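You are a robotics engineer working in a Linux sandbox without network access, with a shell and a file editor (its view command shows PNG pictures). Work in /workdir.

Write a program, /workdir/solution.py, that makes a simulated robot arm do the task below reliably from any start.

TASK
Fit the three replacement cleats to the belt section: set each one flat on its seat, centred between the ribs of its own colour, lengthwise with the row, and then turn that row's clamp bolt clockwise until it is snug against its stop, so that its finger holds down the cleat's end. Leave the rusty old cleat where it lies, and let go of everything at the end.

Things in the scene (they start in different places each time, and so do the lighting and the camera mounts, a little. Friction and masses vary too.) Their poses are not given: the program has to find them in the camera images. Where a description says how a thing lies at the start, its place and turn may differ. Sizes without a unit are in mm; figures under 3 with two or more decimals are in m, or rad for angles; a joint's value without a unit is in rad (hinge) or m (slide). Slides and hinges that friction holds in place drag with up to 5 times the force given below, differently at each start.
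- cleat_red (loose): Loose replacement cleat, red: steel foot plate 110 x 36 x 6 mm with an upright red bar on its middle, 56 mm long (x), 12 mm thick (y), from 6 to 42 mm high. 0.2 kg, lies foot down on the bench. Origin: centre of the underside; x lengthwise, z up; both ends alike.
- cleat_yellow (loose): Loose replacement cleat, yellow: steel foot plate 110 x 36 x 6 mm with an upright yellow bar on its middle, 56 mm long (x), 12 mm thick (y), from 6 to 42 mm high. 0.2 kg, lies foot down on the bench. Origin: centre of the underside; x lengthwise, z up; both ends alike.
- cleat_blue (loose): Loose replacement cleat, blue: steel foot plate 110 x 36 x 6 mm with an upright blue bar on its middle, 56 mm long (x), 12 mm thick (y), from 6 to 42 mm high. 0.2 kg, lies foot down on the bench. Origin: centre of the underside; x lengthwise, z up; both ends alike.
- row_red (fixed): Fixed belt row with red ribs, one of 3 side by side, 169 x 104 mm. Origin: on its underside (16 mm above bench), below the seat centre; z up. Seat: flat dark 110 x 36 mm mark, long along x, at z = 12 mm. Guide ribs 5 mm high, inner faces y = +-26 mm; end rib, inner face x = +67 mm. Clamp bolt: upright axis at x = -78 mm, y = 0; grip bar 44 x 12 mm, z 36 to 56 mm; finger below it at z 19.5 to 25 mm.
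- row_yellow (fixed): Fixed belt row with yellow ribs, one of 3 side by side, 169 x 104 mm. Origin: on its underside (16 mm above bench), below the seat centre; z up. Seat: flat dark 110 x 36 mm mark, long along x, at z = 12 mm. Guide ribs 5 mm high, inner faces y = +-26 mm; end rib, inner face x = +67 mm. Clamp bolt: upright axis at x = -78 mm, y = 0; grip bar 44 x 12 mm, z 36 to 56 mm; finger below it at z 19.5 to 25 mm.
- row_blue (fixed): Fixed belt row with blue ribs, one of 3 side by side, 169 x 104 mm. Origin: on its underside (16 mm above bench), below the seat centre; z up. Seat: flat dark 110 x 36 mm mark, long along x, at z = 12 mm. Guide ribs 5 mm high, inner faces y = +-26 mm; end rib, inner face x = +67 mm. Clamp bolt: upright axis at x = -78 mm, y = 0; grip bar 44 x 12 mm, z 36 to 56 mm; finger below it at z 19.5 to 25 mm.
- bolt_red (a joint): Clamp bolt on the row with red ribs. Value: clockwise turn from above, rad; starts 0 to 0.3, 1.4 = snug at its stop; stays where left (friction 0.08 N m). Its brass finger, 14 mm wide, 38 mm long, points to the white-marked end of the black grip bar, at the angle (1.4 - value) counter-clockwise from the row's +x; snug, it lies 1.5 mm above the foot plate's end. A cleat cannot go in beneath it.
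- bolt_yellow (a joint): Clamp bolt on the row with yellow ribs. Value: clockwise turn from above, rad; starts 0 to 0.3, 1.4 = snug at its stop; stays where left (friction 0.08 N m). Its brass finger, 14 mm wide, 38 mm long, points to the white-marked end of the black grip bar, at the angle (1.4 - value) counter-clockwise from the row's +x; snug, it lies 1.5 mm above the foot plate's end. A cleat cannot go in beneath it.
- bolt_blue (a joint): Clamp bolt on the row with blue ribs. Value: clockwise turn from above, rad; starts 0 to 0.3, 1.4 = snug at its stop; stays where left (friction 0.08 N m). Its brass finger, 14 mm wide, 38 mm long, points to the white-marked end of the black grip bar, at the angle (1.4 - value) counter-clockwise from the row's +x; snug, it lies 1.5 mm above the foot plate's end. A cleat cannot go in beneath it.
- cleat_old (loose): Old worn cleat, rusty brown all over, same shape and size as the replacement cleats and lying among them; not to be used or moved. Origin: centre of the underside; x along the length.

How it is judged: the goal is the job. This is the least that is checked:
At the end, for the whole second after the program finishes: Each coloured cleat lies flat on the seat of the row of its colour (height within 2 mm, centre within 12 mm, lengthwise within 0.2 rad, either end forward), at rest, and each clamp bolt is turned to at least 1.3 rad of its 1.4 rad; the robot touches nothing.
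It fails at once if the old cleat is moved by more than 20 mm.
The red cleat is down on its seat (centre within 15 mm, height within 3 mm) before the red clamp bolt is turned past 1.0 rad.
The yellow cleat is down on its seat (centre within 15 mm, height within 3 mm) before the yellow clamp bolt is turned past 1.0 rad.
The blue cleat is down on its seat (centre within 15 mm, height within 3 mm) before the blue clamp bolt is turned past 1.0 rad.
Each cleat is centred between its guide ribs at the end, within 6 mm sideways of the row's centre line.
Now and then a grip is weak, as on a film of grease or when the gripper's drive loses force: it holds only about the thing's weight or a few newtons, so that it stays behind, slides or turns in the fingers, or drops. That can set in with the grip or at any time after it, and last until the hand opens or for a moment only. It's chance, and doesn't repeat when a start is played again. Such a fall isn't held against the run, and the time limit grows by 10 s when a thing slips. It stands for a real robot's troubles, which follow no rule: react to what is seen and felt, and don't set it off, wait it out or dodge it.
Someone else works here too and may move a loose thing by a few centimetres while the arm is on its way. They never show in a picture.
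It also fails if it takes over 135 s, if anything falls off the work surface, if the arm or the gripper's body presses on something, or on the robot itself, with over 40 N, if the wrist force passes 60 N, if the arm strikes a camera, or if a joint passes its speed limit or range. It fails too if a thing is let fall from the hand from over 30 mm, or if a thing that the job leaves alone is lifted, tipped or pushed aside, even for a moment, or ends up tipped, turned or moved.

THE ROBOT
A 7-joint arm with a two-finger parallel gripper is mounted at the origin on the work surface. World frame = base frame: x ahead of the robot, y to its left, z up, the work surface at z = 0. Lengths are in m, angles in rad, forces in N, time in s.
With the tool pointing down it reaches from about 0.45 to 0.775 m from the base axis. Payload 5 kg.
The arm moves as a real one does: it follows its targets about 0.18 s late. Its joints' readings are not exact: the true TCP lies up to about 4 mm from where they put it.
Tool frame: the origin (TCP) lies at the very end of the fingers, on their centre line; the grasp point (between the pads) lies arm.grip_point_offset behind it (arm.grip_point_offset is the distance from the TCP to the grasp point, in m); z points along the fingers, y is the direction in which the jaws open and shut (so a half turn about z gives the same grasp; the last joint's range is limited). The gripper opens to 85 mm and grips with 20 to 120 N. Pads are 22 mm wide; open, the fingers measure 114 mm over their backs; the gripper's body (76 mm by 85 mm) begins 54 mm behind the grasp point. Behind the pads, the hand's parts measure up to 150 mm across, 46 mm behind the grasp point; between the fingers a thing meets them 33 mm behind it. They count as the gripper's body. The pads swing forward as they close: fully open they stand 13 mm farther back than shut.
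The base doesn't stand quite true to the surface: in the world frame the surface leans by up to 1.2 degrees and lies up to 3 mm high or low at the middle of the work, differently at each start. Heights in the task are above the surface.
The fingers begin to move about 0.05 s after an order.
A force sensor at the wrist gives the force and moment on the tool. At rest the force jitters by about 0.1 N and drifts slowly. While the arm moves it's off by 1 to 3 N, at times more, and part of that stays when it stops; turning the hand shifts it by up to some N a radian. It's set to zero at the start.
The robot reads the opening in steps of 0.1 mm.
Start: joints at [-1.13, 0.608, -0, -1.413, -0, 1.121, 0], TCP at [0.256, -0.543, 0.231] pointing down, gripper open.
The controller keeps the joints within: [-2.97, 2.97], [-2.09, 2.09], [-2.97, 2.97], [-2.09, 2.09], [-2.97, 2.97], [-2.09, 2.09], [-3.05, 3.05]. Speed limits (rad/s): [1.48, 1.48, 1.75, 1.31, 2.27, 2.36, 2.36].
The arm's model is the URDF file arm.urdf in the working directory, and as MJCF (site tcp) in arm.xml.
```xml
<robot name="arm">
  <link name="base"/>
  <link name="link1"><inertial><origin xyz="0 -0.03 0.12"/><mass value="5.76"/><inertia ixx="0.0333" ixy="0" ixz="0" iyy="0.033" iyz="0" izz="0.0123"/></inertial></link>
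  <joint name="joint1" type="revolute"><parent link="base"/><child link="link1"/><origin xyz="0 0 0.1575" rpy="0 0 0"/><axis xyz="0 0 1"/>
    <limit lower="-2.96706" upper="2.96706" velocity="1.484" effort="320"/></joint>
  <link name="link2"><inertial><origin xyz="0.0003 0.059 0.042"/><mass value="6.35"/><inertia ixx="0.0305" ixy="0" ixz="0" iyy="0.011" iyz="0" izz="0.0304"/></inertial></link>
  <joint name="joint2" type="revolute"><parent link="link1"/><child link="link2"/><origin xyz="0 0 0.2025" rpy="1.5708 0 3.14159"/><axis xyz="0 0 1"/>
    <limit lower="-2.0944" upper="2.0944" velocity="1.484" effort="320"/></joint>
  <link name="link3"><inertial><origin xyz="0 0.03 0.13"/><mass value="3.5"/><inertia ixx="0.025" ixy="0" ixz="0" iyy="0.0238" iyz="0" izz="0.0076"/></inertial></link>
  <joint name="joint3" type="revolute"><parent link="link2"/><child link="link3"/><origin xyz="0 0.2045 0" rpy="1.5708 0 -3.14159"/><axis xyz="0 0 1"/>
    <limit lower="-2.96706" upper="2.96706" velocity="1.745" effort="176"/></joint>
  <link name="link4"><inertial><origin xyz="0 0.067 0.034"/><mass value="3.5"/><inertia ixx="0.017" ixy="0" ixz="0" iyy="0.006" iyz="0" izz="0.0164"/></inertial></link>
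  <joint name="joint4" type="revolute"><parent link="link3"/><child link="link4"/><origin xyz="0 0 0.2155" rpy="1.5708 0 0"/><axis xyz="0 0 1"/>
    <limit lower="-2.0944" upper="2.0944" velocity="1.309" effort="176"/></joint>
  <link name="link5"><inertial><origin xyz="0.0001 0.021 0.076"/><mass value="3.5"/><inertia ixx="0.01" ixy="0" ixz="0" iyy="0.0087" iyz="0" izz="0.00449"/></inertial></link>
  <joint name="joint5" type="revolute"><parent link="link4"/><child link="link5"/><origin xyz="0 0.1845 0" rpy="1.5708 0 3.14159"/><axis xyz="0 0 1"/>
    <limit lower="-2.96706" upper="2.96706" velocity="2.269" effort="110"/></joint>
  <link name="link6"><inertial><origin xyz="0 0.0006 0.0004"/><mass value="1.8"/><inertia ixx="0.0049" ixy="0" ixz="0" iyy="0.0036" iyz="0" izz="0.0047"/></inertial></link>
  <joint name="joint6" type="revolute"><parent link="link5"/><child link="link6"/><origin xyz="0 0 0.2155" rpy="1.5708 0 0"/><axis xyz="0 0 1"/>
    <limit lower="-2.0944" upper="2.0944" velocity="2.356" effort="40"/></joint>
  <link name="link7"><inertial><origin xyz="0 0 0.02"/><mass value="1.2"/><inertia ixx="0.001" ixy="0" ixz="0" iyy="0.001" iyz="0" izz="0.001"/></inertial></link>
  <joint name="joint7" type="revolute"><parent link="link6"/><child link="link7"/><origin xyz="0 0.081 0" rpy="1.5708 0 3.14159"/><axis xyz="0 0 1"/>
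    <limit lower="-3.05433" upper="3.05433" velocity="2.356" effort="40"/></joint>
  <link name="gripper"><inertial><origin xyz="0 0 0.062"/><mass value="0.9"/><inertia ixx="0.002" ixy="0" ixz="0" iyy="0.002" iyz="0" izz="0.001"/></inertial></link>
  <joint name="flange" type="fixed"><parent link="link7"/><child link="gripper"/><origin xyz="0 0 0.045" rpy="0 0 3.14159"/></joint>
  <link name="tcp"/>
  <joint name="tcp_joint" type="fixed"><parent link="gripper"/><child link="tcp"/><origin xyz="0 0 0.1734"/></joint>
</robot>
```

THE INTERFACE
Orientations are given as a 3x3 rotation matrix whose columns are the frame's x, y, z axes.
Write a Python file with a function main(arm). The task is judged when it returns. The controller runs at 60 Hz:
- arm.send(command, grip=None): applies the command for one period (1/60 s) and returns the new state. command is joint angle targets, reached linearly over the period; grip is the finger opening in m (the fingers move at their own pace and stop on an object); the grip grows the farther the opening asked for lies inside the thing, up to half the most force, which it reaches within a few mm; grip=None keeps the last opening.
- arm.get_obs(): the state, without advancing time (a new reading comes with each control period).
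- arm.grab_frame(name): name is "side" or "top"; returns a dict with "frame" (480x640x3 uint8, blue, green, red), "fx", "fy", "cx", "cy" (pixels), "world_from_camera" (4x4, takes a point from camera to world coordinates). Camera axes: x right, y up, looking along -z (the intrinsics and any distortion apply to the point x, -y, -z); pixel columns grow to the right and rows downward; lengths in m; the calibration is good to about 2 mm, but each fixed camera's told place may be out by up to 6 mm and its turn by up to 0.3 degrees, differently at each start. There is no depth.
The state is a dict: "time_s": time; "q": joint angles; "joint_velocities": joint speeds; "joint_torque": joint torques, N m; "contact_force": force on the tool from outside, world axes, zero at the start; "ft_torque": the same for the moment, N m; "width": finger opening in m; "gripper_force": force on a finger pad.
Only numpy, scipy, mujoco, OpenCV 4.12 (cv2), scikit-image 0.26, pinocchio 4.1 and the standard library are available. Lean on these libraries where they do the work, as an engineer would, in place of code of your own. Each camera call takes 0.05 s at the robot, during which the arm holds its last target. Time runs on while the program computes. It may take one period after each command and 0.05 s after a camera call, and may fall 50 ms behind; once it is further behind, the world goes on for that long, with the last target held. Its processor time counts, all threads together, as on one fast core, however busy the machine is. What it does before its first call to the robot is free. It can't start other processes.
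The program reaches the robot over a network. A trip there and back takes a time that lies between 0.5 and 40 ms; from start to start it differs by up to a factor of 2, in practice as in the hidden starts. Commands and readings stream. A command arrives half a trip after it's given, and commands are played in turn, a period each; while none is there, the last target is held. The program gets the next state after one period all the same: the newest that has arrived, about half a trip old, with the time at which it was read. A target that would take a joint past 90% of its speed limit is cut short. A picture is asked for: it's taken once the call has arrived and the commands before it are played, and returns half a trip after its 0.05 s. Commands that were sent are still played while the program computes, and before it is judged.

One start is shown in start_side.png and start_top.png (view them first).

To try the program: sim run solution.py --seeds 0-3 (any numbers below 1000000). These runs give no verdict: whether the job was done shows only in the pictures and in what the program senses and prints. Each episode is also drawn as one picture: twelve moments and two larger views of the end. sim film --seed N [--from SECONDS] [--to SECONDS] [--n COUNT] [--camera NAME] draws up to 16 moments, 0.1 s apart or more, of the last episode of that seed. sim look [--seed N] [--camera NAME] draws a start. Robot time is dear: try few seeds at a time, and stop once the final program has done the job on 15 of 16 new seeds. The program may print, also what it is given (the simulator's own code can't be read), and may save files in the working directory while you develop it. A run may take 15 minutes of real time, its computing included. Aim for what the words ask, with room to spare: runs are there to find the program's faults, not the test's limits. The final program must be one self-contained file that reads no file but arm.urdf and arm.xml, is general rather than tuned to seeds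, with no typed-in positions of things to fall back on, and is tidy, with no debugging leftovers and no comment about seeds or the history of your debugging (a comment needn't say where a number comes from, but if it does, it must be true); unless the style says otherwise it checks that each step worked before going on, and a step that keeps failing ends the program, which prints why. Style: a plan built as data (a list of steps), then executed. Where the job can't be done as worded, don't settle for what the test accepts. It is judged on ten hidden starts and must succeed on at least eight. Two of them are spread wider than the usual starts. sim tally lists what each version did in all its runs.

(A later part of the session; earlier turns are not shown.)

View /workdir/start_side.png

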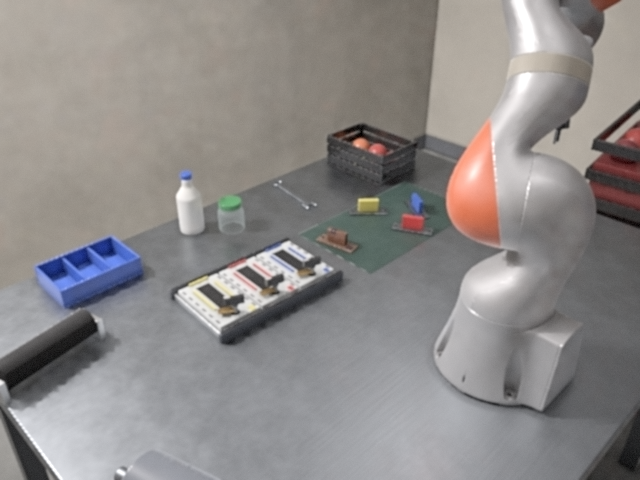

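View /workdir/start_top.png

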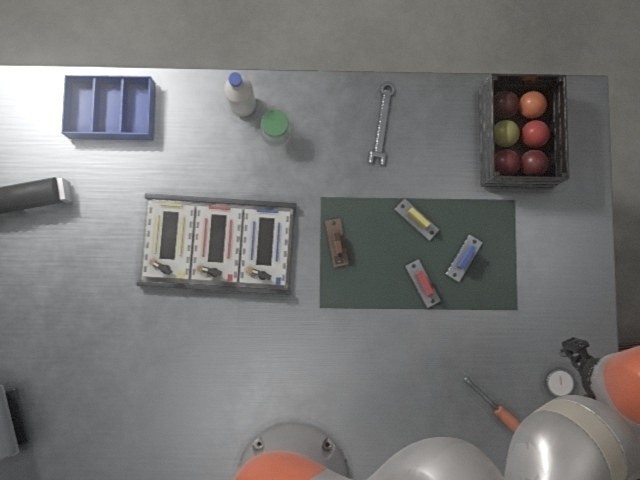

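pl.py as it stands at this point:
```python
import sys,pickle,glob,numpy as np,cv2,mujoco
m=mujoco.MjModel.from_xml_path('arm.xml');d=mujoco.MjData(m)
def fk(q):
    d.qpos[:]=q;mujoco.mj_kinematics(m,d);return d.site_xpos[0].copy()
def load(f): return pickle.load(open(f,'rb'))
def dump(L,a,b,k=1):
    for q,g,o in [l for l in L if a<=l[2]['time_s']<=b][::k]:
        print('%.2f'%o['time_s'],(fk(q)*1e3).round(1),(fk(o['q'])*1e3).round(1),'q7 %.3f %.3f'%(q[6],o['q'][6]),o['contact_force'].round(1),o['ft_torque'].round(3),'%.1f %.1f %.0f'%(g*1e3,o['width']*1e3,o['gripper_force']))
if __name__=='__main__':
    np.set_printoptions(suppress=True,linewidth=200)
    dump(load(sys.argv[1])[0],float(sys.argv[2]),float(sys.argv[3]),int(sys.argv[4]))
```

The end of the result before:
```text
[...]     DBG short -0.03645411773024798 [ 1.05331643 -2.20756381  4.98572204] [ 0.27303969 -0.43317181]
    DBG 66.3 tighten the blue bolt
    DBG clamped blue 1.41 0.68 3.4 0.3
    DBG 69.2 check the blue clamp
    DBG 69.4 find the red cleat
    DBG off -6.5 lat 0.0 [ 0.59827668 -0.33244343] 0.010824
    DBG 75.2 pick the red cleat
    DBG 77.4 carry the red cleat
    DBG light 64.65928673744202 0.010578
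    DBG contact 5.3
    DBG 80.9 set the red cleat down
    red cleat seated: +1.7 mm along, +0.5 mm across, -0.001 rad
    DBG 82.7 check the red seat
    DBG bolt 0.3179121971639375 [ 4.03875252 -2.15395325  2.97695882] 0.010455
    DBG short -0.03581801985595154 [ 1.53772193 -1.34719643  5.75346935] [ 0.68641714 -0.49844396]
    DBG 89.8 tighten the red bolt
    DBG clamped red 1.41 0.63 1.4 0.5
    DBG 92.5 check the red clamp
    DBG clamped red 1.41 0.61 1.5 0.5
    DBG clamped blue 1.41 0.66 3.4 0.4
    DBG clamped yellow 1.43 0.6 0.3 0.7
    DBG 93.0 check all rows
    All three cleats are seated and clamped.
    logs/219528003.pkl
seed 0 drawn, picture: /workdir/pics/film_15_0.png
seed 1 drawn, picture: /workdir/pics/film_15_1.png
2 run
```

View /workdir/pics/film_15_0.png

```bash
cd /workdir; cat > pk.py <<'E'
from pl import *
np.set_printoptions(suppress=True,linewidth=200)
for f in sys.argv[1:]:
  L,F=load(f);t=np.array([l[2]['time_s'] for l in L]);n=np.array([np.linalg.norm(l[2]['contact_force']) for l in L])
  from scipy.signal import find_peaks
  print(f,[(round(float(t[i]),1),int(n[i])) for i in find_peaks(n,height=15,distance=40)[0]])
E
python3 pk.py logs/219538343.pkl logs/219528003.pkl; f=logs/219538343.pkl; python3 pl.py $f 70.8 73.7 4; echo; python3 pl.py $f 36 40.1 5; echo;  python3 pl.py logs/219528003.pkl 30.5 31.9 3;echo;  python3 pl.py logs/219528003.pkl 22.5 25.6 6
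```

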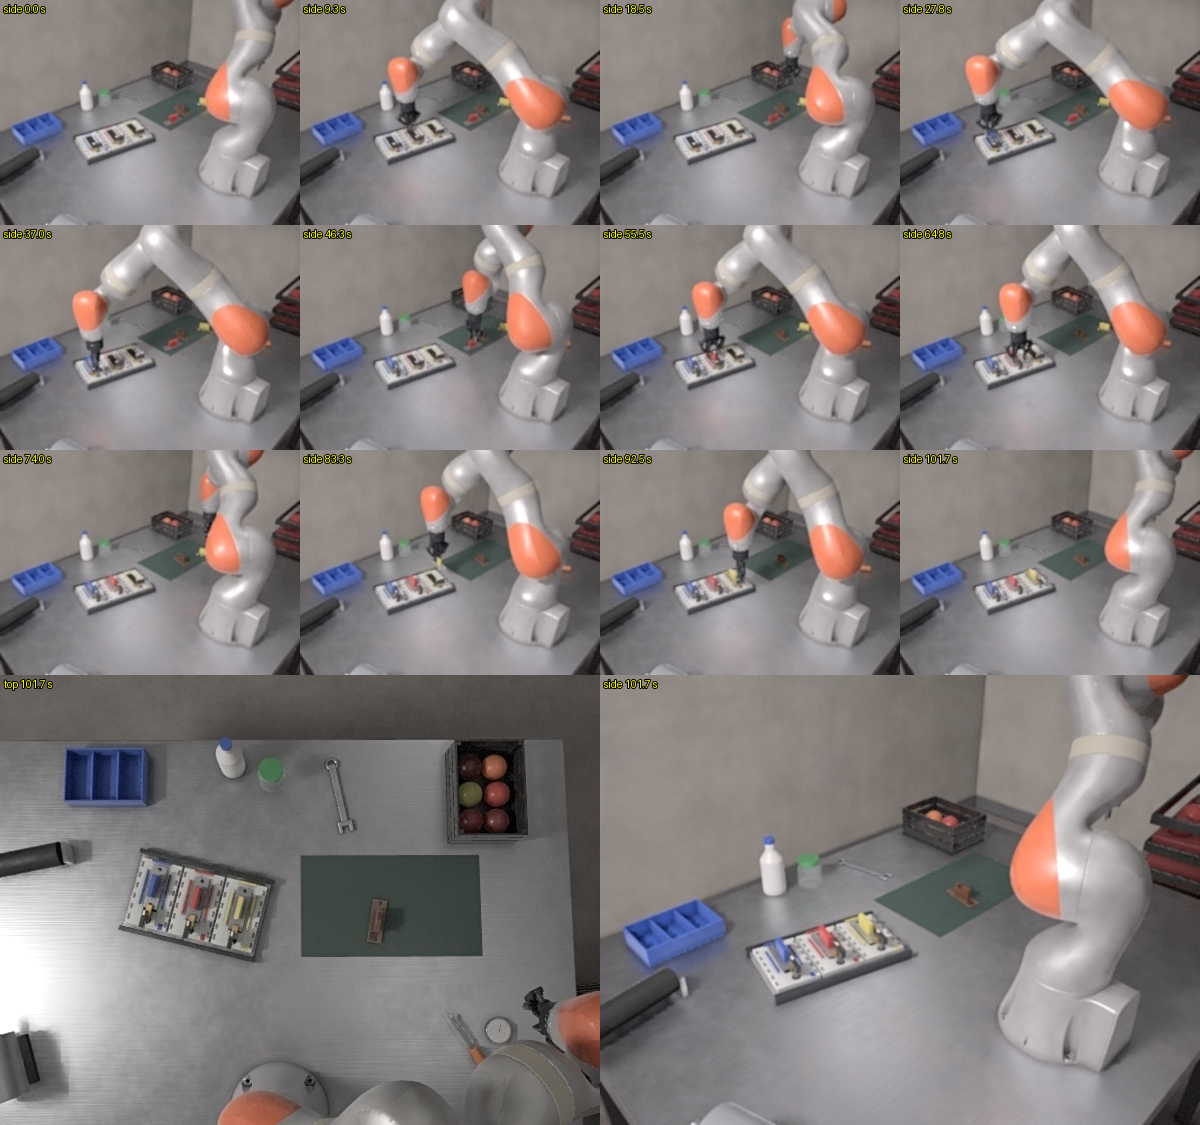

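```text
logs/219538343.pkl [(4.8, 32), (7.7, 21), (10.2, 25), (12.8, 16), (14.1, 15), (16.1, 15), (30.6, 30), (37.0, 23), (54.9, 38), (61.4, 20), (87.4, 54), (93.9, 19)]
logs/219528003.pkl [(5.9, 17), (9.0, 15), (17.7, 16), (24.0, 36), (31.4, 24), (38.1, 25), (48.9, 22), (56.8, 22), (73.7, 22)]
70.80 [ 424.7 -408.8   33. ] [ 424.7 -408.8   33.6] q7 -1.161 -1.161 [-1.2 -0.6  0.2] [-0.03   0.041  0.014] 40.0 40.0 0
70.87 [ 424.7 -408.8   33. ] [ 424.7 -408.8   33.3] q7 -1.161 -1.161 [-0.8 -0.5  0.1] [-0.033  0.042  0.006] 40.0 40.0 0
70.93 [ 424.7 -408.8   33. ] [ 424.7 -408.8   33.2] q7 -1.161 -1.161 [-1.1 -0.7 -0.1] [-0.027  0.034  0.013] 40.0 40.0 0
71.00 [ 424.7 -408.8   31.7] [ 424.7 -408.8   33.1] q7 -1.161 -1.161 [-1.2 -0.6  0.2] [-0.034  0.032  0.011] 40.0 40.0 0
71.07 [ 424.7 -408.7   26.5] [ 424.7 -408.8   33. ] q7 -1.161 -1.161 [-1.2 -0.5  0.6] [-0.033  0.031  0.017] 40.0 40.0 0
71.13 [ 424.6 -408.7   20. ] [ 424.7 -408.8   32.2] q7 -1.162 -1.161 [-1.3 -0.5  0.9] [-0.034  0.03   0.002] 40.0 40.0 0
71.20 [ 424.6 -408.6   15.6] [ 424.8 -408.9   29.5] q7 -1.162 -1.161 [-1.  -0.6  0.3] [-0.028  0.037  0.013] 40.0 40.0 0
71.27 [ 424.6 -408.6   15. ] [ 424.7 -408.8   25.2] q7 -1.162 -1.161 [-1.1 -0.4  0. ] [-0.031  0.038  0.01 ] 40.0 40.0 0
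71.33 [ 424.6 -408.6   15. ] [ 424.7 -408.7   20.9] q7 -1.162 -1.162 [-1.1  0.1 -0.9] [-0.021  0.033  0.006] 40.0 40.0 0
71.40 [ 424.6 -408.6   15. ] [ 424.6 -408.6   18.1] q7 -1.162 -1.162 [-0.8 -0.2 -0.5] [-0.028  0.035  0.012] 40.0 40.0 0
71.47 [ 424.6 -408.6   15. ] [ 424.6 -408.6   16.5] q7 -1.162 -1.162 [-0.8 -0.2 -0.1] [-0.026  0.033  0.008] 40.0 40.0 0
71.53 [ 424.6 -408.6   15. ] [ 424.6 -408.6   15.8] q7 -1.162 -1.162 [-0.9 -0.4  0.1] [-0.028  0.03   0.018] 40.0 40.0 0
71.60 [ 424.6 -408.6   15. ] [ 424.6 -408.6   15.4] q7 -1.162 -1.162 [-1.2 -0.5  0.3] [-0.018  0.03   0.014] 40.0 40.0 0
71.67 [ 424.6 -408.6   15. ] [ 424.6 -408.6   15.2] q7 -1.162 -1.162 [-1.  -0.4 -0.1] [-0.027  0.034  0.008] 40.0 40.0 0
71.73 [ 424.6 -408.6   15. ] [ 424.6 -408.6   15.1] q7 -1.162 -1.162 [-1.2 -0.7  0.3] [-0.025  0.033  0.017] 40.0 40.0 0
71.80 [ 424.6 -408.6   15. ] [ 424.6 -408.6   15.1] q7 -1.162 -1.162 [-1.2 -0.4 -0. ] [-0.035  0.038  0.009] 0.0 40.0 0
71.87 [ 424.6 -408.6   15. ] [ 424.6 -408.6   15. ] q7 -1.162 -1.162 [-1.  -0.7 -0.1] [-0.029  0.034  0.013] 0.0 34.1 0
71.93 [ 424.6 -408.6   15. ] [ 424.6 -408.6   15. ] q7 -1.162 -1.162 [-1.3 -0.4  0.1] [-0.028  0.028  0.008] 0.0 24.2 0
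72.00 [ 424.6 -408.6   15. ] [ 424.7 -408.6   15.1] q7 -1.162 -1.162 [-1.5 -0.4  0.2] [-0.024  0.057  0.   ] 0.0 14.3 0
72.07 [ 424.6 -408.6   15. ] [ 424.8 -408.7   15.2] q7 -1.162 -1.162 [-0.8 -0.3  4.8] [-0.044 -0.126  0.005] 0.0 10.9 60
72.13 [ 424.6 -408.6   18. ] [ 424.8 -408.7   15.2] q7 -1.162 -1.162 [-1.2 -0.3  4.6] [-0.081  0.004  0.009] 0.0 10.9 60
72.20 [ 424.7 -408.7   27.6] [ 424.7 -408.7   15.3] q7 -1.161 -1.162 [-0.6 -0.6 -1.9] [-0.073 -0.012  0.006] 0.0 10.9 59
72.27 [ 424.7 -408.8   34.7] [ 424.5 -408.5   16.8] q7 -1.161 -1.162 [-0.8 -0.4 -3.7] [-0.023  0.049  0.009] 0.0 10.9 58
72.33 [ 424.7 -408.8   35. ] [ 424.5 -408.5   21.6] q7 -1.161 -1.161 [-0.7 -0.7 -0.8] [-0.027  0.037  0.008] 0.0 11.9 6
72.40 [ 424.7 -408.8   35. ] [ 424.6 -408.8   27.2] q7 -1.161 -1.161 [-0.7 -1.2 -0. ] [0.006 0.044 0.006] 0.0 11.9 4
72.47 [ 424.7 -408.8   35. ] [ 424.7 -408.9   31. ] q7 -1.161 -1.161 [-0.8 -0.4  0.5] [0.011 0.055 0.014] 0.0 11.9 4
72.53 [ 424.7 -408.8   35. ] [ 424.7 -408.9   33. ] q7 -1.161 -1.161 [-0.7 -0.6  0.3] [-0.071  0.012  0.001] 0.0 11.9 3
72.60 [ 424.7 -408.8   35. ] [ 424.7 -408.9   34.1] q7 -1.161 -1.161 [-0.9 -1.   0.1] [-0.091  0.004  0.007] 0.0 11.8 4
72.67 [ 424.7 -408.8   35. ] [ 424.7 -408.9   34.6] q7 -1.161 -1.161 [-0.9 -0.7 -0.4] [-0.092  0.011  0.009] 0.0 11.8 4
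72.73 [ 424.7 -408.8   35. ] [ 424.7 -408.9   34.8] q7 -1.161 -1.161 [-1.1 -0.8 -0.1] [-0.082  0.012  0.014] 0.0 11.8 4
72.80 [ 424.7 -408.8   35. ] [ 424.7 -408.8   34.9] q7 -1.161 -1.161 [-1.2 -1.1 -0.3] [-0.09   0.013  0.012] 0.0 11.8 4
72.87 [ 424.7 -408.8   36.4] [ 424.7 -408.8   35. ] q7 -1.161 -1.161 [-1.1 -0.9 -0.2] [-0.083  0.018  0.009] 0.0 11.8 4
72.93 [ 424.7 -408.9   46.8] [ 424.7 -408.8   35. ] q7 -1.161 -1.161 [-1.  -0.9 -0.6] [-0.082  0.004  0.013] 0.0 11.8 4
73.00 [ 424.7 -409.1   64.2] [ 424.6 -408.8   36.2] q7 -1.161 -1.161 [-0.7 -0.8 -3. ] [-0.086  0.005  0.009] 0.0 11.8 4
73.07 [ 424.7 -409.4   83.1] [ 424.5 -408.7   41.4] q7 -1.161 -1.161 [-0.7 -0.2 -2.8] [-0.025  0.042  0.006] 0.0 10.3 0
73.13 [ 424.7 -409.5   97.6] [ 424.6 -408.9   52. ] q7 -1.161 -1.161 [-1.6 -0.4 -2.1] [-0.02   0.034  0.009] 0.0 0.7 0
73.20 [ 424.7 -409.6  103. ] [ 424.8 -409.2   66.3] q7 -1.161 -1.161 [-1.2 -0.3  0.2] [-0.031  0.034  0.007] 0.0 0.0 0
73.27 [ 424.7 -409.6  103. ] [ 425.  -409.6   80.6] q7 -1.161 -1.161 [-1.1 -0.7  1.7] [-0.028  0.03   0.007] 0.0 0.0 0
73.33 [ 424.7 -409.6  103. ] [ 425.1 -409.8   91.1] q7 -1.161 -1.161 [-1.1 -1.3  2. ] [-0.035  0.034  0.013] 0.0 0.0 0
73.40 [ 424.7 -409.6  103. ] [ 425.  -409.8   97.1] q7 -1.161 -1.161 [-1.3 -1.3  1.6] [-0.032  0.03   0.018] 0.0 0.0 0
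73.47 [ 424.7 -409.6  103. ] [ 424.9 -409.7  100.1] q7 -1.161 -1.161 [-1.  -0.7  0.5] [-0.032  0.034  0.011] 0.0 0.0 0
73.53 [ 424.7 -409.6  103. ] [ 424.9 -409.7  101.6] q7 -1.161 -1.161 [-0.9 -0.4  0.2] [-0.031  0.024  0.016] 0.0 0.0 0
73.60 [ 424.7 -409.6  103. ] [ 424.8 -409.6  102.3] q7 -1.161 -1.161 [-0.9 -0.6  0.1] [-0.022  0.03   0.006] 0.0 0.0 0
73.67 [ 424.7 -409.6  103. ] [ 424.8 -409.6  102.7] q7 -1.161 -1.161 [-1.1 -0.4  0.2] [-0.022  0.034  0.008] 0.0 0.0 0

36.00 [475.4 330.6  71.3] [475.4 330.6  71.6] q7 -0.311 -0.311 [-1.2 -1.1  0.4] [-0.032  0.037  0.017] 40.0 40.0 0
36.08 [475.4 330.6  71.3] [475.4 330.6  71.4] q7 -0.311 -0.311 [-1.1 -1.   0.4] [-0.039  0.039  0.014] 40.0 40.0 0
36.17 [475.4 330.7  66.8] [475.4 330.6  71.4] q7 -0.311 -0.311 [-0.9 -1.1  0.5] [-0.04   0.04   0.018] 40.0 40.0 0
36.25 [475.4 330.7  62.3] [475.5 330.7  70.7] q7 -0.311 -0.311 [-1.  -1.   1.1] [-0.039  0.041  0.012] 40.0 40.0 0
36.33 [475.4 330.7  62.3] [475.5 330.7  67.7] q7 -0.311 -0.311 [-1.1 -1.1  0. ] [-0.04   0.031  0.02 ] 40.0 40.0 0
36.42 [475.4 330.7  62.3] [475.4 330.7  64.8] q7 -0.311 -0.311 [-1.4 -0.6 -0.6] [-0.044  0.034  0.015] 40.0 40.0 0
36.50 [475.4 330.7  62.3] [475.4 330.7  63.3] q7 -0.311 -0.311 [-0.9 -0.8 -0.1] [-0.034  0.025  0.014] 40.0 40.0 0
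36.58 [475.4 330.7  62.3] [475.4 330.7  62.7] q7 -0.311 -0.311 [-1.  -1.   0.2] [-0.042  0.032  0.015] 40.0 40.0 0
36.67 [475.4 330.7  62.3] [475.4 330.7  62.5] q7 -0.311 -0.311 [-1.1 -0.9 -0.2] [-0.03   0.034  0.018] 40.0 40.0 0
36.75 [475.4 330.7  62.3] [475.4 330.7  62.4] q7 -0.311 -0.311 [-1.2 -1.1  0.1] [-0.039  0.039  0.011] 0.0 40.0 0
36.83 [475.4 330.7  62.3] [475.4 330.7  62.3] q7 -0.311 -0.311 [-1.2 -0.7  0.1] [-0.032  0.038  0.016] 0.0 38.6 0
36.92 [475.4 330.7  62.3] [475.4 330.7  62.3] q7 -0.311 -0.311 [-1.  -0.8  0.1] [-0.032  0.032  0.014] 0.0 26.7 0
37.00 [475.4 330.7  62.3] [475.4 330.7  62.3] q7 -0.311 -0.311 [-1.  -0.7  0.3] [-0.041  0.031  0.011] 0.0 14.3 0
37.08 [475.4 330.7  62.3] [475.  331.1  62.5] q7 -0.311 -0.311 [-9.2  2.1 10.2] [ 0.622  1.686 -0.069] 0.0 10.5 63
37.17 [475.4 330.7  62.3] [475.  331.1  62.5] q7 -0.299 -0.311 [-8.9  2.  10.5] [ 0.544  1.663 -0.068] 0.0 10.5 63
37.25 [475.3 330.7  62.3] [475.  331.1  62.5] q7 -0.265 -0.309 [-8.6  1.8 10.3] [0.513 1.611 0.056] 0.0 10.5 63
37.33 [475.3 330.8  62.3] [474.9 331.1  62.5] q7 -0.211 -0.298 [-8.1  1.6 10.3] [0.438 1.513 0.118] 0.0 10.5 63
37.42 [475.2 330.8  62.3] [475.  331.1  62.5] q7 -0.136 -0.270 [-7.4  1.4 10. ] [0.364 1.365 0.133] 0.0 10.5 63
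37.50 [475.2 330.8  62.3] [475.  331.   62.5] q7 -0.053 -0.224 [-6.5  0.2  9.4] [0.26  1.202 0.127] 0.0 10.5 63
37.58 [475.1 330.8  62.3] [475.  331.   62.5] q7 0.031 -0.161 [-5.9  0.1  8.8] [0.121 1.021 0.129] 0.0 10.5 63
37.67 [475.1 330.8  62.3] [475.  331.   62.5] q7 0.114 -0.087 [-5.1 -0.6  9.3] [-0.022  0.857  0.126] 0.0 10.5 63
37.75 [475.1 330.8  62.3] [475.  330.9  62.5] q7 0.197 -0.007 [-4.1 -1.4  8.9] [-0.176  0.702  0.13 ] 0.0 10.5 63
37.83 [475.1 330.8  62.3] [475.1 330.9  62.5] q7 0.281 0.075 [-3.8 -1.6  9. ] [-0.337  0.556  0.132] 0.0 10.5 63
37.92 [475.  330.8  62.3] [475.1 330.8  62.5] q7 0.364 0.157 [-3.3 -2.5  9.1] [-0.493  0.448  0.131] 0.0 10.5 63
38.00 [475.  330.8  62.3] [475.1 330.7  62.5] q7 0.447 0.241 [-2.4 -2.8  8.7] [-0.647  0.367  0.132] 0.0 10.5 63
38.08 [475.  330.7  62.3] [475.1 330.7  62.5] q7 0.527 0.324 [-2.3 -3.9  9.4] [-0.807  0.277  0.125] 0.0 10.5 63
38.17 [475.  330.7  62.3] [475.1 330.6  62.5] q7 0.591 0.407 [-2.3 -4.3  9.6] [-0.959  0.235  0.134] 0.0 10.5 63
38.25 [475.  330.7  62.3] [475.1 330.5  62.5] q7 0.640 0.485 [-2.3 -5.3  9.3] [-1.09   0.209  0.126] 0.0 10.5 63
38.33 [475.  330.7  62.3] [475.1 330.4  62.5] q7 0.678 0.552 [-1.2 -5.4  9.5] [-1.203  0.173  0.134] 0.0 10.5 63
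38.42 [475.  330.6  62.3] [475.2 330.4  62.5] q7 0.707 0.608 [-1.6 -6.1  9.8] [-1.287  0.165  0.125] 0.0 10.5 63
38.50 [475.  330.6  62.3] [475.2 330.3  62.5] q7 0.730 0.652 [-1.5 -6.1  9.8] [-1.344  0.157  0.12 ] 0.0 10.5 63
38.58 [475.  330.6  62.3] [475.2 330.3  62.5] q7 0.747 0.687 [-1.5 -6.1  9.6] [-1.378  0.136  0.117] 0.0 10.5 63
38.67 [475.  330.5  62.3] [475.2 330.2  62.5] q7 0.761 0.714 [-1.4 -6.1  9.3] [-1.379  0.139  0.113] 0.0 10.5 63
38.75 [475.  330.5  62.3] [475.2 330.2  62.5] q7 0.771 0.735 [-1.  -5.9  9.3] [-1.356  0.134  0.11 ] 0.0 10.5 63
38.83 [475.  330.4  62.3] [475.1 330.2  62.5] q7 0.781 0.751 [-1.3 -5.9  9.7] [-1.321  0.132  0.115] 0.0 10.5 63
38.92 [475.  330.4  62.3] [475.1 330.2  62.5] q7 0.791 0.764 [-1.1 -5.7  9.6] [-1.268  0.128  0.119] 0.0 10.5 63
39.00 [475.  330.4  62.3] [475.2 330.1  62.5] q7 0.801 0.775 [-1.5 -5.5  9.5] [-1.213  0.16   0.123] 0.0 10.5 63
39.08 [475.  330.3  62.3] [475.1 330.1  62.5] q7 0.811 0.786 [-1.2 -5.   9.3] [-1.174  0.157  0.11 ] 0.0 10.5 63
39.17 [475.  330.3  62.3] [475.1 330.1  62.5] q7 0.821 0.796 [-1.7 -4.6  9.2] [-1.12   0.154  0.11 ] 0.0 10.5 63
39.25 [475.  330.3  62.3] [475.1 330.1  62.5] q7 0.831 0.806 [-1.6 -4.8  9.2] [-1.107  0.172  0.115] 0.0 10.5 63
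39.33 [475.  330.3  62.3] [475.1 330.1  62.5] q7 0.841 0.816 [-1.5 -4.4  9.3] [-1.062  0.163  0.111] 0.0 10.5 63
39.42 [475.  330.2  62.3] [475.1 330.   62.5] q7 0.851 0.826 [-1.4 -4.6  9.1] [-1.021  0.159  0.121] 0.0 10.5 63
39.50 [475.  330.2  62.3] [475.1 330.   62.5] q7 0.861 0.836 [-1.6 -4.4  9.1] [-1.004  0.159  0.207] 0.0 10.5 63
39.58 [475.  330.2  62.3] [475.1 330.   62.5] q7 0.871 0.846 [-1.3 -4.3  9. ] [-0.984  0.131  0.521] 0.0 10.5 63
39.67 [475.  330.2  62.3] [475.1 330.   62.5] q7 0.854 0.856 [-1.2 -4.4  8.9] [-0.963  0.125  0.802] 0.0 10.5 64
39.75 [475.  330.2  62.3] [475.1 330.   62.5] q7 0.854 0.864 [-0.8 -4.1  8.7] [-0.928  0.108  0.999] 40.0 10.5 64
39.83 [475.  330.2  62.3] [475.  330.1  62.3] q7 0.854 0.861 [-0.5  0.2  0. ] [-0.006  0.014  0.006] 40.0 21.3 0
39.92 [475.  330.2  62.3] [475.  330.2  62.3] q7 0.854 0.857 [-0.5  0.2  0.2] [0.001 0.018 0.013] 40.0 33.7 0
40.00 [475.  330.2  62.3] [475.  330.2  62.3] q7 0.854 0.855 [-0.6  0.2  0.1] [-0.005  0.012  0.002] 40.0 40.0 0
40.08 [475.  330.2  62.6] [475.  330.2  62.3] q7 0.854 0.854 [-0.8 -0.  -0. ] [-0.009  0.024  0.006] 40.0 40.0 0

30.50 [594.9 407.3  54.4] [594.9 407.3  56.3] q7 0.368 0.368 [ 0.4  1.  -1.3] [ 0.008 -0.023  0.022] 10.0 10.9 45
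30.55 [594.9 407.3  53.9] [594.8 407.3  55.8] q7 0.368 0.368 [ 0.3  1.  -1.2] [ 0.013 -0.022  0.02 ] 10.0 10.9 45
30.60 [594.9 407.3  53.4] [594.8 407.3  55.3] q7 0.368 0.368 [ 0.5  1.1 -1.4] [ 0.003 -0.028  0.018] 10.0 10.9 45
30.65 [594.8 407.3  52.9] [594.8 407.3  54.8] q7 0.368 0.368 [ 0.4  1.  -0.9] [ 0.007 -0.024  0.013] 10.0 10.9 45
30.70 [594.8 407.3  52.4] [594.8 407.3  54.3] q7 0.368 0.368 [ 0.3  1.1 -1.5] [ 0.009 -0.027  0.017] 10.0 10.9 45
30.75 [594.8 407.3  51.9] [594.8 407.3  53.9] q7 0.368 0.368 [-0.   0.9 -1.4] [ 0.011 -0.026  0.023] 10.0 10.9 45
30.80 [594.8 407.3  51.4] [594.8 407.3  53.3] q7 0.368 0.368 [ 0.3  0.7 -1.1] [ 0.01  -0.031  0.011] 10.0 10.9 45
30.85 [594.8 407.3  50.9] [594.8 407.3  52.8] q7 0.368 0.368 [ 0.1  0.7 -1.3] [ 0.013 -0.029  0.008] 10.0 10.9 45
30.90 [594.8 407.3  50.4] [594.8 407.3  52.3] q7 0.368 0.368 [ 0.2  0.6 -1.3] [ 0.007 -0.023  0.018] 10.0 10.9 45
30.95 [594.8 407.3  49.9] [594.8 407.3  51.8] q7 0.368 0.368 [ 0.4  0.7 -1.5] [ 0.014 -0.026  0.013] 10.0 10.9 45
31.00 [594.8 407.3  49.4] [594.8 407.3  51.3] q7 0.368 0.368 [ 0.5  0.7 -1.3] [ 0.009 -0.029  0.02 ] 10.0 10.9 45
31.05 [594.8 407.3  48.9] [594.8 407.3  50.8] q7 0.368 0.368 [ 0.1  0.9 -1.6] [ 0.003 -0.019  0.011] 10.0 10.9 45
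31.10 [594.8 407.3  48.4] [594.8 407.3  50.4] q7 0.368 0.368 [ 0.6  0.7 -1.4] [ 0.007 -0.022  0.016] 10.0 10.9 45
31.15 [594.8 407.3  47.9] [594.8 407.3  49.9] q7 0.368 0.368 [ 0.1  1.1 -1.5] [ 0.016 -0.03   0.009] 10.0 10.9 45
31.20 [594.8 407.3  47.4] [594.7 407.3  49.3] q7 0.368 0.368 [ 0.4  1.1 -1.2] [ 0.009 -0.026  0.017] 10.0 10.9 45
31.25 [594.7 407.3  46.9] [594.7 407.3  48.9] q7 0.368 0.368 [ 0.4  1.  -1.3] [ 0.006 -0.029  0.016] 10.0 10.9 45
31.30 [594.7 407.3  46.4] [594.7 407.3  48.3] q7 0.368 0.368 [ 0.3  0.5 -1.2] [ 0.008 -0.02   0.011] 10.0 10.9 45
31.35 [594.7 407.3  45.9] [594.7 407.3  47.9] q7 0.368 0.368 [1.4 0.7 3.3] [-0.034 -0.066  0.026] 10.0 10.9 46
31.40 [594.8 407.3  48.1] [594.8 407.3  47.7] q7 0.368 0.368 [-4.  -2.7 17.8] [-0.713  1.133  0.014] 10.0 10.9 48
31.45 [594.8 407.3  48.1] [594.9 407.4  47.7] q7 0.368 0.368 [-4.7 -2.9 22.1] [-0.791  1.258  0.032] 10.0 10.9 48
31.50 [594.8 407.3  48.1] [594.9 407.4  47.8] q7 0.368 0.368 [-2.5 -1.4 11.7] [-0.445  0.781  0.023] 10.0 10.9 47
31.55 [594.8 407.3  48.1] [594.9 407.4  47.9] q7 0.368 0.368 [-0.2  0.   4.9] [-0.162  0.332  0.02 ] 10.0 10.9 46
31.60 [594.8 407.3  48.1] [594.9 407.4  47.9] q7 0.368 0.368 [-0.   0.5  2.6] [-0.058  0.202  0.01 ] 40.0 10.9 46
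31.65 [594.8 407.3  48.1] [594.8 407.4  48. ] q7 0.368 0.368 [-0.1  0.9  1.8] [-0.012  0.145  0.01 ] 40.0 10.9 46
31.70 [594.8 407.3  48.1] [594.8 407.3  48. ] q7 0.368 0.368 [0.  0.6 0.4] [ 0.013 -0.018  0.011] 40.0 15.7 0
31.75 [594.8 407.3  48.1] [594.8 407.3  48. ] q7 0.368 0.368 [0.2 0.6 0.1] [ 0.009 -0.031  0.021] 40.0 23.0 0
31.80 [594.8 407.3  48.1] [594.8 407.3  48.1] q7 0.368 0.368 [0.1 0.7 0.1] [ 0.004 -0.026  0.016] 40.0 30.5 0
31.85 [594.8 407.3  48.1] [594.8 407.3  48.1] q7 0.368 0.368 [0.1 0.9 0.1] [ 0.005 -0.021  0.023] 40.0 38.0 0
31.90 [594.8 407.3  48.1] [594.8 407.3  48.1] q7 0.368 0.368 [ 0.1  0.5 -0.1] [ 0.014 -0.019  0.014] 40.0 40.0 0

22.50 [ 426.5 -238.1   37. ] [ 426.6 -238.1   38.5] q7 -1.313 -1.313 [-0.2  1.1  0.3] [ 0.005 -0.021  0.013] 40.0 40.0 0
22.60 [ 426.5 -238.1   36.2] [ 426.6 -238.1   37.8] q7 -1.313 -1.313 [-0.1  1.4  0.5] [ 0.013 -0.016  0.017] 40.0 40.0 0
22.70 [ 426.5 -238.1   36.1] [ 426.5 -238.1   37. ] q7 -1.313 -1.313 [-0.2  0.8  0.2] [ 0.008 -0.021  0.02 ] 40.0 40.0 0
22.80 [ 426.5 -238.1   36.1] [ 426.5 -238.1   36.4] q7 -1.313 -1.313 [-0.1  1.3  0. ] [ 0.013 -0.023  0.021] 40.0 40.0 0
22.90 [ 426.5 -238.1   36.1] [ 426.5 -238.1   36.2] q7 -1.313 -1.313 [0.2 1.2 0.3] [ 0.014 -0.018  0.023] 40.0 40.0 0
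23.00 [ 426.4 -238.1   31.1] [ 426.5 -238.1   36.1] q7 -1.312 -1.313 [-0.   1.1  0.5] [ 0.022 -0.019  0.023] 40.0 40.0 0
23.10 [ 426.3 -238.2   21.7] [ 426.6 -238.2   34.5] q7 -1.312 -1.313 [-0.2  1.2  0.8] [ 0.004 -0.025  0.011] 40.0 40.0 0
23.20 [ 426.2 -238.2   18.1] [ 426.5 -238.2   28.8] q7 -1.312 -1.312 [0.6 1.2 0.2] [ 0.013 -0.018  0.013] 40.0 40.0 0
23.30 [ 426.2 -238.2   18.1] [ 426.3 -238.1   22.8] q7 -1.312 -1.312 [ 0.1  1.3 -0.4] [ 0.009 -0.025  0.021] 40.0 40.0 0
23.40 [ 426.2 -238.2   18.1] [ 426.2 -238.1   19.8] q7 -1.312 -1.312 [ 0.1  0.8 -0.4] [-0.    -0.015  0.01 ] 40.0 40.0 0
23.50 [ 426.2 -238.2   18.1] [ 426.2 -238.1   18.7] q7 -1.312 -1.312 [-0.2  1.1 -0.1] [ 0.006 -0.022  0.02 ] 40.0 40.0 0
23.60 [ 426.2 -238.2   18.1] [ 426.2 -238.2   18.3] q7 -1.312 -1.312 [0.1 1.1 0.1] [ 0.018 -0.021  0.024] 40.0 40.0 0
23.70 [ 426.2 -238.2   18.1] [ 426.2 -238.2   18.2] q7 -1.312 -1.312 [ 0.1  1.3 -0.1] [ 0.006 -0.022  0.003] 40.0 40.0 0
23.80 [ 426.2 -238.2   18.1] [ 426.2 -238.1   18.1] q7 -1.312 -1.312 [0.1 1.2 0. ] [ 0.007 -0.025  0.02 ] 0.0 37.5 0
23.90 [ 426.2 -238.2   18.1] [ 426.2 -238.2   18.1] q7 -1.312 -1.312 [0.2 1.  0. ] [ 0.009 -0.025  0.019] 0.0 23.0 0
24.00 [ 426.2 -238.2   18.1] [ 426.4 -238.2   18.3] q7 -1.312 -1.312 [ 1.2  0.8 12.4] [-0.168 -0.12   0.005] 0.0 10.9 60
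24.10 [ 426.3 -238.2   21. ] [ 426.4 -238.3   18.3] q7 -1.312 -1.312 [-0.5  1.1  7.6] [-0.018  0.032  0.006] 0.0 10.9 59
24.20 [ 426.5 -238.1   35.2] [ 426.2 -238.1   19. ] q7 -1.313 -1.312 [-0.1  1.1 -2.8] [ 0.02  -0.02   0.009] 0.0 10.9 58
24.30 [ 426.6 -238.1   38.1] [ 426.2 -238.    25.5] q7 -1.313 -1.312 [ 0.5  0.7 -1.5] [ 0.01  -0.019  0.016] 0.0 10.9 58
24.40 [ 426.6 -238.1   38.1] [ 426.6 -238.2   32.9] q7 -1.313 -1.312 [ 0.3  1.  -0.8] [ 0.    -0.02   0.018] 0.0 10.9 58
24.50 [ 426.6 -238.1   38.1] [ 426.6 -238.2   36.2] q7 -1.313 -1.313 [ 0.4  1.1 -1.2] [ 0.004 -0.026  0.015] 0.0 10.9 58
24.60 [ 426.6 -238.1   38.1] [ 426.6 -238.1   37.4] q7 -1.313 -1.313 [-0.   1.  -1.5] [ 0.005 -0.019  0.008] 0.0 10.9 58
24.70 [ 426.6 -238.1   38.1] [ 426.5 -238.1   37.9] q7 -1.313 -1.313 [ 0.1  1.2 -1.4] [ 0.006 -0.018  0.005] 0.0 10.9 58
24.80 [ 426.6 -238.1   38.1] [ 426.5 -238.1   38. ] q7 -1.313 -1.313 [ 0.1  1.2 -1.6] [ 0.008 -0.023  0.01 ] 0.0 10.9 58
24.90 [ 426.7 -238.1   49.8] [ 426.5 -238.1   38.1] q7 -1.313 -1.313 [ 0.1  1.2 -2.3] [ 0.017 -0.032  0.012] 0.0 10.9 58
25.00 [ 427.2 -238.1   76.9] [ 426.4 -238.    41.9] q7 -1.314 -1.313 [ 0.4  0.8 -4.3] [ 0.008 -0.016  0.011] 0.0 10.9 58
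25.10 [ 427.6 -238.1  100.7] [ 426.7 -238.    56.7] q7 -1.315 -1.313 [ 0.7  0.9 -2.9] [ 0.006 -0.017  0.009] 0.0 10.9 58
25.20 [ 427.7 -238.1  106.1] [ 427.5 -238.3   78.5] q7 -1.315 -1.314 [ 0.5  0.9 -0.3] [ 0.003 -0.027  0.02 ] 0.0 10.9 58
25.30 [ 427.7 -238.1  106.1] [ 428.  -238.4   95. ] q7 -1.315 -1.315 [0.3 1.1 1. ] [-0.001 -0.028  0.011] 0.0 10.9 58
25.40 [ 427.7 -238.1  106.1] [ 427.9 -238.2  102.2] q7 -1.315 -1.315 [-0.1  1.  -0.2] [ 0.003 -0.011  0.005] 0.0 10.9 58
25.50 [ 427.7 -238.1  106.1] [ 427.8 -238.1  104.7] q7 -1.315 -1.315 [-0.   0.8 -1.5] [ 0.008 -0.016  0.012] 0.0 10.9 58
25.60 [ 427.7 -238.   106.1] [ 427.7 -238.1  105.6] q7 -1.315 -1.315 [ 0.1  1.2 -1.2] [ 0.009 -0.023  0.022] 0.0 10.9 58
```

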